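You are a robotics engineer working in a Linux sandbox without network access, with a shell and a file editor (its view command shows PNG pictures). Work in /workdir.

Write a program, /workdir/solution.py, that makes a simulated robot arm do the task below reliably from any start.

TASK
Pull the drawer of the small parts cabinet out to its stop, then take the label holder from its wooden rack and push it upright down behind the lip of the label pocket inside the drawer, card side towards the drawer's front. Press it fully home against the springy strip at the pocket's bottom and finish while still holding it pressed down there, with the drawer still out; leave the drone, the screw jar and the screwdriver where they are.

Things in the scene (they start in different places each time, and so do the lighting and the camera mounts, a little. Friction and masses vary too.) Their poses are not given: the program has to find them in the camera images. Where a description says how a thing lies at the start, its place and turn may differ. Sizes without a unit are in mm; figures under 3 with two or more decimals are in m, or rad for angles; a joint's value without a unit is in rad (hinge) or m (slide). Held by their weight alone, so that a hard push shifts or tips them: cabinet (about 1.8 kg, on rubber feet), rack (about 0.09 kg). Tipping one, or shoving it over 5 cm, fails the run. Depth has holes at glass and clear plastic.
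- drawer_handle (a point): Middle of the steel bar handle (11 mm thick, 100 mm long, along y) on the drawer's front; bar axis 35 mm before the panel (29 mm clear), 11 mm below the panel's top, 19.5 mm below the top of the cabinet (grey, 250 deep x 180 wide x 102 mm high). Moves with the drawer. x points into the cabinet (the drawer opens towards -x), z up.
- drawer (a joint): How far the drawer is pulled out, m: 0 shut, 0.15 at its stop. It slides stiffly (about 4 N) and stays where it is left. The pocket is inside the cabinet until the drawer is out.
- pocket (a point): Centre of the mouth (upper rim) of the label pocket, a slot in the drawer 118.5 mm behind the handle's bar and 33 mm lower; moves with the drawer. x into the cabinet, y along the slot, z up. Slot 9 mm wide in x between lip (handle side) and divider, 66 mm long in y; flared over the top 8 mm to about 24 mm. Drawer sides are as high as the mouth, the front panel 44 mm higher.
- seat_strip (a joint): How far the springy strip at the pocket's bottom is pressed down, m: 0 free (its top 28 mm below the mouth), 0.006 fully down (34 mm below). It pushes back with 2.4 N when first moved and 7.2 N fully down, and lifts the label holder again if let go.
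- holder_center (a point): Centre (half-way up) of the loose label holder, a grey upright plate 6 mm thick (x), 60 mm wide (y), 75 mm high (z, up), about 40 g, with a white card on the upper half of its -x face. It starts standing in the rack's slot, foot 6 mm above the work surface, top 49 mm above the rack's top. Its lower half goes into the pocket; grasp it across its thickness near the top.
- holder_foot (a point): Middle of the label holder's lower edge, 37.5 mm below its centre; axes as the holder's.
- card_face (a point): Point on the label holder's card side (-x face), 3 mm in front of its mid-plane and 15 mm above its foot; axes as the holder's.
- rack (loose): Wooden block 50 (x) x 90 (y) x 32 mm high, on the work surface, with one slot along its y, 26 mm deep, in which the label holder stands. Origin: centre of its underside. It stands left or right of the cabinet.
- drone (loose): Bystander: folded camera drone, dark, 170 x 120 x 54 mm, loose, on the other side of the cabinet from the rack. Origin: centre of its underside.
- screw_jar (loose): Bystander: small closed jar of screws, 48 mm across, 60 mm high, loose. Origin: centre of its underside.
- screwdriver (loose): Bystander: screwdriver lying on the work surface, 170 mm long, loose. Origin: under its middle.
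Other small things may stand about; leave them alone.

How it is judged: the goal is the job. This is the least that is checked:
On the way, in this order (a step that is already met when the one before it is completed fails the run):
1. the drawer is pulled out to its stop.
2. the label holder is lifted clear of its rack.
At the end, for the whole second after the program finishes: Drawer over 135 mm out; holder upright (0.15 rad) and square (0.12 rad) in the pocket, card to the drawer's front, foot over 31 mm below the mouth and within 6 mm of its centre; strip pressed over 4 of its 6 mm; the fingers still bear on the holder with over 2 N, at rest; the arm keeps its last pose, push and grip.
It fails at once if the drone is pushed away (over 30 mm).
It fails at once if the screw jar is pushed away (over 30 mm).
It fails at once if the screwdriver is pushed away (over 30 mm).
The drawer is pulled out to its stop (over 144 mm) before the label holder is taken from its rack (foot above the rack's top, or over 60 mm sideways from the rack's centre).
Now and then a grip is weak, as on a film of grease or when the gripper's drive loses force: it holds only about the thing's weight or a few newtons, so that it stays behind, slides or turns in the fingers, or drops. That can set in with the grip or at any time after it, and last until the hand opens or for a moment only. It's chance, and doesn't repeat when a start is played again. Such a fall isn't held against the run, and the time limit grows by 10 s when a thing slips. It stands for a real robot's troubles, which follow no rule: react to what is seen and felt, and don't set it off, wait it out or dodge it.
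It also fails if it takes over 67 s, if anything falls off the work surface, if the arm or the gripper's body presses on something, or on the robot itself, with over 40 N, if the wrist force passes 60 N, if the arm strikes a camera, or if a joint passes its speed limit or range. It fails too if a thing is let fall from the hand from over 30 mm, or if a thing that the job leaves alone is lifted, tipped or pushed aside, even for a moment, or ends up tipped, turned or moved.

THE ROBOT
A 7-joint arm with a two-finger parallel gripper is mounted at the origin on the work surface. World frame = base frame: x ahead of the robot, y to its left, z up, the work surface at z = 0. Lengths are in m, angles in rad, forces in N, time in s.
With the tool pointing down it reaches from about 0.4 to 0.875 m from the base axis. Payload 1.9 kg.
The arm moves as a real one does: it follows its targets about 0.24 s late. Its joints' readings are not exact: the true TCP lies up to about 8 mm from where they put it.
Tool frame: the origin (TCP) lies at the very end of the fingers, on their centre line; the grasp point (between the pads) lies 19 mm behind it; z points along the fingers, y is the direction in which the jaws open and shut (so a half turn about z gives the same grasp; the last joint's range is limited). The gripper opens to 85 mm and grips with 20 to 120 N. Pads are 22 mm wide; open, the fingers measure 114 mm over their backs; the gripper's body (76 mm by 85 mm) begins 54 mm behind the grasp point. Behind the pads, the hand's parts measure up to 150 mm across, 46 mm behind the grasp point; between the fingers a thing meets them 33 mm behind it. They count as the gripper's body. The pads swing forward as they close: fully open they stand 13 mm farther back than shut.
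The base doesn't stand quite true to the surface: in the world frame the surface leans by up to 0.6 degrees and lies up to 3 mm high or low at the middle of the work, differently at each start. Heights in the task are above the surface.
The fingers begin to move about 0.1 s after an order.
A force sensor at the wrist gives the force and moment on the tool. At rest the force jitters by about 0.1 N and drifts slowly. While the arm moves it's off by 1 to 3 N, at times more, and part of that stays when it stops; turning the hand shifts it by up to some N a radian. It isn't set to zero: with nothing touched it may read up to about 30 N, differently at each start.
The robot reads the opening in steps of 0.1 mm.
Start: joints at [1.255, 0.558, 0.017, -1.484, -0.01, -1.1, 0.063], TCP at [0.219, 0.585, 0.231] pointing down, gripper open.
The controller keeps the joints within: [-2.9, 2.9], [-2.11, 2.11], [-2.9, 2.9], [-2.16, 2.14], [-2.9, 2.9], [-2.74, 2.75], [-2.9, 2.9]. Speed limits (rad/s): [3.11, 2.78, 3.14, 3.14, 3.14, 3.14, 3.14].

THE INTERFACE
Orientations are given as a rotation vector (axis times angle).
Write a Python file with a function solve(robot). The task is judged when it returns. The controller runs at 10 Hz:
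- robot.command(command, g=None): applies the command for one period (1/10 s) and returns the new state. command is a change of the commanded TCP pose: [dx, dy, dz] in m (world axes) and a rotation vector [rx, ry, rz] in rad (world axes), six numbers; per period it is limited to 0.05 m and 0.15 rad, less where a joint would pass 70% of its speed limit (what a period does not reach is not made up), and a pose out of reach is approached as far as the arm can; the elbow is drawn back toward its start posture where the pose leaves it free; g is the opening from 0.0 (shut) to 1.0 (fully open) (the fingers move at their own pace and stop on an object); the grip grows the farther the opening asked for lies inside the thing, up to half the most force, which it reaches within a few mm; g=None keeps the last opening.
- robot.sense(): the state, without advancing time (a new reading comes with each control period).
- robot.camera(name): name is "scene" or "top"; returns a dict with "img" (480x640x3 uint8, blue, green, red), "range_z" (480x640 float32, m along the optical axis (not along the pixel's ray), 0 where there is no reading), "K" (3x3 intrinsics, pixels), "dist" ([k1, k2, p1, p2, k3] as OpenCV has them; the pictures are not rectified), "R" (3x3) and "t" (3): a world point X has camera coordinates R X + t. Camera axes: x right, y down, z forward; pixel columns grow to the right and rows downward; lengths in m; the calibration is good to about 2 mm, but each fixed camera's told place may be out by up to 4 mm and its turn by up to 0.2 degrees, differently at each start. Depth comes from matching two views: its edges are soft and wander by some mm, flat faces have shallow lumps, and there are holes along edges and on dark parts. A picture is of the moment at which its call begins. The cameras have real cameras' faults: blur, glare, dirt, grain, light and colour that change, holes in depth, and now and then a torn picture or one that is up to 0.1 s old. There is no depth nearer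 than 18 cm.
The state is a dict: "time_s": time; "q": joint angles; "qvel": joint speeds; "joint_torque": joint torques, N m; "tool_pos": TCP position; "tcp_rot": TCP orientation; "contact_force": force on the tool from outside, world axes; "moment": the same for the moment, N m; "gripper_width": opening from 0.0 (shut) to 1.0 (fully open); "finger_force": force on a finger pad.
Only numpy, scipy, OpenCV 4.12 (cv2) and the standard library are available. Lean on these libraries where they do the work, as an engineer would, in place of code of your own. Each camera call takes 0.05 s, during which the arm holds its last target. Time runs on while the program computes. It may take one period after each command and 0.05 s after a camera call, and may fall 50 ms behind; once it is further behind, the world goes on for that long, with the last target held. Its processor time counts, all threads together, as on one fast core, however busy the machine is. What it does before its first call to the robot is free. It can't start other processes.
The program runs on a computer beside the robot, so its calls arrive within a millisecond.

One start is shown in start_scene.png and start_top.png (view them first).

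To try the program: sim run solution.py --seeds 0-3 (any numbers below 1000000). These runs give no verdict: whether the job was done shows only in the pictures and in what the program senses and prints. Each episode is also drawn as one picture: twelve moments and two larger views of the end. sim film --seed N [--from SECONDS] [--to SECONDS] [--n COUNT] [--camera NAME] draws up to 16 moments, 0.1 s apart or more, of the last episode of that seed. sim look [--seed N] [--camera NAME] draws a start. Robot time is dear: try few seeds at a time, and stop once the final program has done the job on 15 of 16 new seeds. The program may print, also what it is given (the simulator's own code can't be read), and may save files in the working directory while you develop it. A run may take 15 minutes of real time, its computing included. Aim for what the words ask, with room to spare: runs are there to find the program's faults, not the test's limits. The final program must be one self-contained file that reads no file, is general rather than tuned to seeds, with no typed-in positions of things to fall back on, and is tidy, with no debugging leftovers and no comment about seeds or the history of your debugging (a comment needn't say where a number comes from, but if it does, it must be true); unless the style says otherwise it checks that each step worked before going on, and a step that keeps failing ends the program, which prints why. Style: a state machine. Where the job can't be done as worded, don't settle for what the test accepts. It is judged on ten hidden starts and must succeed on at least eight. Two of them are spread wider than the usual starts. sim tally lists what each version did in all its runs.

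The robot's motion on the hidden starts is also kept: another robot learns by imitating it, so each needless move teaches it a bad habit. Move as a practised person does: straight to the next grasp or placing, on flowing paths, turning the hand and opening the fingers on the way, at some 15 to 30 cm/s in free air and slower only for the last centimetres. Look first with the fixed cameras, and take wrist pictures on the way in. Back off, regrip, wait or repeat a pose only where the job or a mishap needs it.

View /workdir/start_scene.png

View /workdir/start_top.png

```bash
cd /workdir; ls -la; sim --help; sim run --help; sim look --help; sim film --help; nproc; python3 -c "import scipy,numpy;print(scipy.__version__,numpy.__version__)"; python3 -c "import matplotlib"
```

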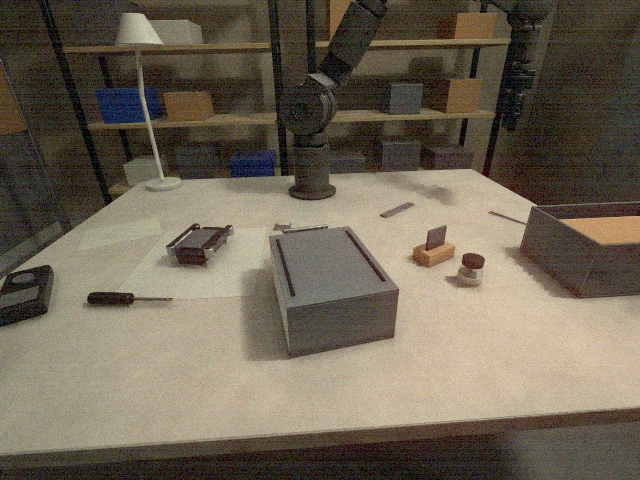

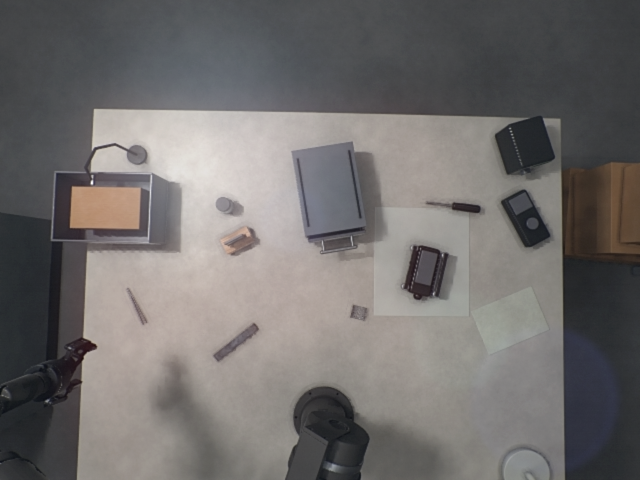

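```text
total 952
drwxr-xr-x  3 agent agent   4096 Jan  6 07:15 .
drwxr-xr-x 23 root  root    4096 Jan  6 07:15 ..
drwxr-xr-x  2 agent agent   4096 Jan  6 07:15 pics
-rw-r--r--  1 agent agent 646807 Jan  1  1970 start_scene.png
-rw-r--r--  1 agent agent 311905 Jan  1  1970 start_top.png
usage: sim [-h] {run,look,film,tally} ...

positional arguments:
  {run,look,film,tally}

options:
  -h, --help            show this help message and exit
usage: sim run [-h] [--seeds SEEDS] [--film] program

positional arguments:
  program

options:
  -h, --help     show this help message and exit
  --seeds SEEDS
  --film
usage: sim look [-h] [--seed SEED] [--camera CAMERA]

options:
  -h, --help       show this help message and exit
  --seed SEED
  --camera CAMERA
usage: sim film [-h] [--seed SEED] [--from START] [--to STOP] [--n N]
                [--camera CAMERA]

options:
  -h, --help       show this help message and exit
  --seed SEED
  --from START
  --to STOP
  --n N
  --camera CAMERA
4
1.16.1 2.3.5
Traceback (most recent call last):
  File "<string>", line 1, in <module>
    import matplotlib
ModuleNotFoundError: No module named 'matplotlib'
```

```bash
cd /workdir; mkdir -p data; cat > grab.py <<'E'
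import numpy as np, pickle, os, time
def solve(robot):
    s=robot.sense()
    out={'s':s,'top':[robot.camera('top') for _ in range(4)],'scene':[robot.camera('scene') for _ in range(4)]}
    n='data/g_%d_%d.pkl'%(time.time()*1000,os.getpid())
    pickle.dump(out,open(n,'wb'))
    print(n); print(s)
    for c in('top','scene'):
        d=out[c][0]; print(c,d['K'],d['dist'],d['R'],-d['R'].T@d['t'])
E
sim run grab.py --seeds 0-7; ls data pics
```

```text
seed 0: ran (1.7 s)
  peaks (forces smoothed over 0.04 s; joint_speed as a share of its limit): {'wrist_N': 0.14, 'joint_speed': 0.0}
  printed:
    data/g_1799219748642_885.pkl
    {'time_s': 0.0, 'q': array([ 1.25519073,  0.55886318,  0.01741079, -1.48482694, -0.01020824,
           -1.09962191,  0.06261708]), 'qvel': array([-0.00124187, -0.00248192, -0.00082146, -0.00057136,  0.0008284 ,
            0.00250091,  0.00034753]), 'joint_torque': array([-7.50704718e-02, -7.69010291e+01, -2.38806126e+00,  1.97406303e+01,
           -7.07353498e-01, -1.05223317e-02,  1.91711941e-02]), 'tool_pos': array([0.2192823 , 0.58491082, 0.23041254]), 'tcp_rot': array([ 2.58143951e+00,  1.78889043e+00, -2.14701401e-03]), 'contact_force': array([  4.62740509,   8.83459891, -14.79417156]), 'moment': array([ 0.21180814, -0.27755213, -0.10167975]), 'finger_force': 0.0, 'gripper_width': 0.9995901639344263}
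    top [[390.29   0.   325.39]
     [  0.   389.74 240.27]
     [  0.     0.     1.  ]] [-0.05142  0.05872 -0.00047  0.00085 -0.01933] [[-0.00593277 -0.99997713 -0.00324821]
     [-0.9974954   0.00614693 -0.07046376]
     [ 0.07048212  0.00282203 -0.99750905]] [ 0.46710312 -0.01116656  1.21683475]
    scene [[327.95555556   0.         319.5       ]
     [  0.         327.95555556 239.5       ]
     [  0.           0.           1.        ]] [-0.0058  0.0002  0.      0.      0.    ] [[ 0.05907728  0.99819519  0.0107809 ]
     [ 0.48239437 -0.01909168 -0.87574607]
     [-0.8739597   0.05693734 -0.48265162]] [ 1.2082204  -0.03746035  0.44261746]
seed 1: ran (1.7 s)
  peaks (forces smoothed over 0.04 s; joint_speed as a share of its limit): {'wrist_N': 0.09, 'joint_speed': 0.0}
  printed:
    data/g_1799219748753_884.pkl
    {'time_s': 0.0, 'q': array([ 1.25521403,  0.55887409,  0.01739693, -1.48483672, -0.01020437,
           -1.09959457,  0.06259549]), 'qvel': array([-0.00104384, -0.00055449,  0.001475  ,  0.00070919,  0.0008648 ,
            0.00099753,  0.00049375]), 'joint_torque': array([-4.53343381e-01, -7.70521971e+01, -2.45436081e+00,  1.98728538e+01,
           -7.03987423e-01,  1.70270638e-02,  1.88048340e-02]), 'tool_pos': array([0.21927547, 0.58491543, 0.23040294]), 'tcp_rot': array([ 2.58141233e+00,  1.78893172e+00, -2.13545143e-03]), 'contact_force': array([ 1.29924223, -8.46454227, -3.81601746]), 'moment': array([-0.09034454,  0.02244609, -0.09963908]), 'finger_force': 0.0, 'gripper_width': 0.9995901639344263}
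    top [[390.29   0.   325.39]
     [  0.   389.74 240.27]
     [  0.     0.     1.  ]] [-0.05142  0.05872 -0.00047  0.00085 -0.01933] [[-2.02160672e-02 -9.99795593e-01 -2.86470006e-04]
     [-9.97193409e-01  2.01841082e-02 -7.20965113e-02]
     [ 7.20875565e-02 -1.17184191e-03 -9.97397619e-01]] [0.462109  0.0061024 1.2374225]
    scene [[327.95555556   0.         319.5       ]
     [  0.         327.95555556 239.5       ]
     [  0.           0.           1.        ]] [-0.0058  0.0002  0.      0.      0.    ] [[ 0.10415629  0.99453927  0.00656529]
     [ 0.43726242 -0.03986272 -0.89845007]
     [-0.89328217  0.09644998 -0.43902661]] [ 1.21338415 -0.05677498  0.39816673]
seed 2: ran (1.7 s)
  peaks (forces smoothed over 0.04 s; joint_speed as a share of its limit): {'wrist_N': 0.03, 'joint_speed': 0.0}
  printed:
    data/g_1799219748554_886.pkl
    {'time_s': 0.0, 'q': array([ 1.255215  ,  0.55889772,  0.0173997 , -1.48482229, -0.01021882,
           -1.09958401,  0.0626028 ]), 'qvel': array([ 0.00057112,  0.00045442,  0.0007231 , -0.00023875,  0.00075967,
            0.00020491,  0.00010368]), 'joint_torque': array([ 2.77258004e-02, -5.10278457e+01, -2.39080799e+00,  1.49457269e+01,
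           -6.98009571e-01, -1.22768650e-02, -3.39537555e-03]), 'tool_pos': array([0.21928023, 0.58492408, 0.23039379]), 'tcp_rot': array([ 2.58140376e+00,  1.78893045e+00, -2.12300257e-03]), 'contact_force': array([ -0.34650904,  -3.19077111, -12.70720505]), 'moment': array([ 0.11293051,  0.17777999, -0.04924603]), 'finger_force': 0.0, 'gripper_width': 0.9995901639344263}
    top [[390.29   0.   325.39]
     [  0.   389.74 240.27]
     [  0.     0.     1.  ]] [-0.05142  0.05872 -0.00047  0.00085 -0.01933] [[ 0.01488262 -0.99970121  0.01939083]
     [-0.99693507 -0.0163255  -0.07651108]
     [ 0.07680478 -0.01819271 -0.99688016]] [0.45935582 0.01473541 1.23930015]
    scene [[327.95555556   0.         319.5       ]
     [  0.         327.95555556 239.5       ]
     [  0.           0.           1.        ]] [-0.0058  0.0002  0.      0.      0.    ] [[ 0.04341678  0.99894307 -0.01509061]
     [ 0.47189092 -0.03381868 -0.88100809]
     [-0.88058727  0.03112941 -0.47286046]] [ 1.22733534 -0.0334207   0.42839384]
seed 3: ran (1.7 s)
  peaks (forces smoothed over 0.04 s; joint_speed as a share of its limit): {'wrist_N': 0.03, 'joint_speed': 0.0}
  printed:
    data/g_1799219748509_891.pkl
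    {'time_s': 0.0, 'q': array([ 1.25519099,  0.55889428,  0.01738237, -1.48482412, -0.01019431,
           -1.09959905,  0.06260608]), 'qvel': array([ 1.65029034e-04,  5.00645925e-04, -4.43016402e-04, -4.45033209e-04,
           -2.00800118e-04, -8.32130288e-04,  2.32936598e-05]), 'joint_torque': array([ 4.92389010e-01, -5.09545715e+01, -2.21387297e+00,  1.97133472e+01,
           -6.81314688e-01,  2.21066116e-03,  2.31336040e-02]), 'tool_pos': array([0.21929455, 0.58491033, 0.23039519]), 'tcp_rot': array([ 2.58145245e+00,  1.78886271e+00, -2.15205728e-03]), 'contact_force': array([4.18282843, 0.01940839, 0.46138294]), 'moment': array([ 0.00078961, -0.05926037, -0.03483028]), 'finger_force': 0.0, 'gripper_width': 0.9995901639344263}
    top [[390.29   0.   325.39]
     [  0.   389.74 240.27]
     [  0.     0.     1.  ]] [-0.05142  0.05872 -0.00047  0.00085 -0.01933] [[ 0.02345214 -0.99964329 -0.01277832]
     [-0.9981802  -0.02270371 -0.05586435]
     [ 0.05555431  0.0140652  -0.99835659]] [0.4624948  0.00284453 1.23819524]
    scene [[327.95555556   0.         319.5       ]
     [  0.         327.95555556 239.5       ]
     [  0.           0.           1.        ]] [-0.0058  0.0002  0.      0.      0.    ] [[ 0.06333256  0.99798852 -0.00281026]
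     [ 0.48151058 -0.033023   -0.87581793]
     [-0.87414904  0.05411462 -0.48263347]] [ 1.22238824 -0.04758249  0.43345381]
seed 4: ran (1.7 s)
  peaks (forces smoothed over 0.04 s; joint_speed as a share of its limit): {'wrist_N': 0.07, 'joint_speed': 0.0}
  printed:
    data/g_1799219756711_2503.pkl
    {'time_s': 0.0, 'q': array([ 1.25521303,  0.55887403,  0.01739905, -1.48481961, -0.01020276,
           -1.09960115,  0.06258261]), 'qvel': array([-0.00052611, -0.00104287, -0.00025925,  0.00045499,  0.0003025 ,
           -0.00054473,  0.00027031]), 'joint_torque': array([-3.18965203e-01, -7.70687213e+01, -2.43013102e+00,  1.98572952e+01,
           -7.21603688e-01,  3.77605267e-02, -8.42599368e-03]), 'tool_pos': array([0.2192765 , 0.58492204, 0.2304088 ]), 'tcp_rot': array([ 2.58140791e+00,  1.78895309e+00, -2.12479248e-03]), 'contact_force': array([-10.45120216,  -0.90707264,  -3.14238889]), 'moment': array([ 0.0177159 ,  0.31974457, -0.10683166]), 'finger_force': 0.0, 'gripper_width': 0.9995901639344263}
    top [[390.29   0.   325.39]
     [  0.   389.74 240.27]
     [  0.     0.     1.  ]] [-0.05142  0.05872 -0.00047  0.00085 -0.01933] [[ 0.01328631 -0.99982691 -0.01302389]
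     [-0.99685001 -0.012226   -0.07836188]
     [ 0.07818908  0.01402401 -0.9968399 ]] [ 0.45981275 -0.00519496  1.24462581]
    scene [[327.95555556   0.         319.5       ]
     [  0.         327.95555556 239.5       ]
     [  0.           0.           1.        ]] [-0.0058  0.0002  0.      0.      0.    ] [[ 0.06649231  0.99772785 -0.0108583 ]
     [ 0.44017919 -0.0390979  -0.89705832]
     [-0.89544461  0.05486789 -0.44177875]] [ 1.22696019 -0.01989928  0.4260978 ]
seed 5: ran (1.7 s)
  peaks (forces smoothed over 0.04 s; joint_speed as a share of its limit): {'wrist_N': 0.16, 'joint_speed': 0.0}
  printed:
    data/g_1799219756600_2506.pkl
    {'time_s': 0.0, 'q': array([ 1.25520675,  0.55886453,  0.01739775, -1.48484522, -0.01020055,
           -1.09961238,  0.06257916]), 'qvel': array([-0.00086343, -0.00313687,  0.00067807, -0.00078236,  0.00054251,
           -0.00113404, -0.00077942]), 'joint_torque': array([-6.47100699e-02, -7.70833848e+01, -2.41465370e+00,  1.49075759e+01,
           -7.16532907e-01, -2.08934968e-02,  2.76117913e-02]), 'tool_pos': array([0.21927548, 0.58490537, 0.23040569]), 'tcp_rot': array([ 2.58139896e+00,  1.78893789e+00, -2.15969136e-03]), 'contact_force': array([  1.99698715, -10.38228302,  -2.03896989]), 'moment': array([-0.61551079, -0.20089449,  0.43701258]), 'finger_force': 0.0, 'gripper_width': 0.9995901639344263}
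    top [[390.29   0.   325.39]
     [  0.   389.74 240.27]
     [  0.     0.     1.  ]] [-0.05142  0.05872 -0.00047  0.00085 -0.01933] [[-0.01485567 -0.99984887  0.00903083]
     [-0.99777378  0.01423637 -0.06515221]
     [ 0.0650138  -0.0099786  -0.99783447]] [0.46100273 0.00736972 1.22742612]
    scene [[327.95555556   0.         319.5       ]
     [  0.         327.95555556 239.5       ]
     [  0.           0.           1.        ]] [-0.0058  0.0002  0.      0.      0.    ] [[ 0.0639989   0.99754873  0.02829621]
     [ 0.46272603 -0.00454079 -0.88648971]
     [-0.88418819  0.06982776 -0.46188237]] [ 1.21359583 -0.05212596  0.42552488]
seed 6: ran (1.7 s)
  peaks (forces smoothed over 0.04 s; joint_speed as a share of its limit): {'wrist_N': 0.08, 'joint_speed': 0.0}
  printed:
    data/g_1799219756622_2509.pkl
    {'time_s': 0.0, 'q': array([ 1.25520102,  0.55886391,  0.01739775, -1.48483194, -0.0102204 ,
           -1.09958705,  0.06259793]), 'qvel': array([ 6.54102333e-05, -1.38485841e-03, -2.53887626e-04, -4.37176544e-04,
            6.12131502e-04,  4.06928055e-04, -9.25227508e-05]), 'joint_torque': array([-3.95516267e-01, -7.72312445e+01, -2.46345968e+00,  1.98189689e+01,
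           -7.37877987e-01,  1.42794050e-02,  4.30591517e-03]), 'tool_pos': array([0.21928884, 0.58491712, 0.23041169]), 'tcp_rot': array([ 2.58142147e+00,  1.78892370e+00, -2.09406750e-03]), 'contact_force': array([-4.58717351, 11.77545639,  1.30592184]), 'moment': array([0.31456652, 0.11401556, 0.07795306]), 'finger_force': 0.0, 'gripper_width': 0.9995901639344263}
    top [[390.29   0.   325.39]
     [  0.   389.74 240.27]
     [  0.     0.     1.  ]] [-0.05142  0.05872 -0.00047  0.00085 -0.01933] [[ 1.19537497e-02 -9.99928472e-01 -3.98248111e-04]
     [-9.98848048e-01 -1.19223215e-02 -4.64804912e-02]
     [ 4.64724185e-02  9.53405504e-04 -9.98919119e-01]] [ 0.49759779 -0.01071788  1.23190324]
    scene [[327.95555556   0.         319.5       ]
     [  0.         327.95555556 239.5       ]
     [  0.           0.           1.        ]] [-0.0058  0.0002  0.      0.      0.    ] [[ 0.08589444  0.99629829  0.00344342]
     [ 0.46385866 -0.03693168 -0.88513908]
     [-0.88173539  0.07762579 -0.46531381]] [ 1.21241717 -0.0432316   0.43066163]
seed 7: ran (1.7 s)
  peaks (forces smoothed over 0.04 s; joint_speed as a share of its limit): {'wrist_N': 0.03, 'joint_speed': 0.0}
  printed:
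    data/g_1799219756624_2511.pkl
    {'time_s': 0.0, 'q': array([ 1.25518815,  0.55890042,  0.01738977, -1.48484376, -0.01020532,
           -1.09960915,  0.06259742]), 'qvel': array([ 3.75873138e-05,  1.67441704e-04,  1.07881940e-03, -6.93426766e-04,
            9.14349886e-05,  4.91321139e-04, -1.58489155e-06]), 'joint_torque': array([ 2.15800475e-01, -5.11369820e+01, -2.36981706e+00,  1.49487794e+01,
           -7.03829042e-01, -4.16057554e-02,  2.06653543e-02]), 'tool_pos': array([0.21929149, 0.58489812, 0.23038453]), 'tcp_rot': array([ 2.58141508e+00,  1.78886983e+00, -2.19063085e-03]), 'contact_force': array([ 2.47849285, -8.2665503 ,  0.90831637]), 'moment': array([-0.18353524, -0.04864662,  0.01822423]), 'finger_force': 0.0, 'gripper_width': 0.9995901639344263}
    top [[390.29   0.   325.39]
     [  0.   389.74 240.27]
     [  0.     0.     1.  ]] [-0.05142  0.05872 -0.00047  0.00085 -0.01933] [[ 0.02900797 -0.99933099 -0.02227372]
     [-0.99589018 -0.02698109 -0.08645674]
     [ 0.08579793  0.02469011 -0.99600658]] [ 0.44344046 -0.01286003  1.22122698]
    scene [[327.95555556   0.         319.5       ]
     [  0.         327.95555556 239.5       ]
     [  0.           0.           1.        ]] [-0.0058  0.0002  0.      0.      0.    ] [[ 0.08197618  0.9965008  -0.01631114]
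     [ 0.45285997 -0.05182319 -0.89007427]
     [-0.88780502  0.06557823 -0.45552359]] [ 1.20102244 -0.0571185   0.40652327]
8 run
data:
g_1799219748509_891.pkl
g_1799219748554_886.pkl
g_1799219748642_885.pkl
g_1799219748753_884.pkl
g_1799219756600_2506.pkl
g_1799219756622_2509.pkl
g_1799219756624_2511.pkl
g_1799219756711_2503.pkl

pics:
```

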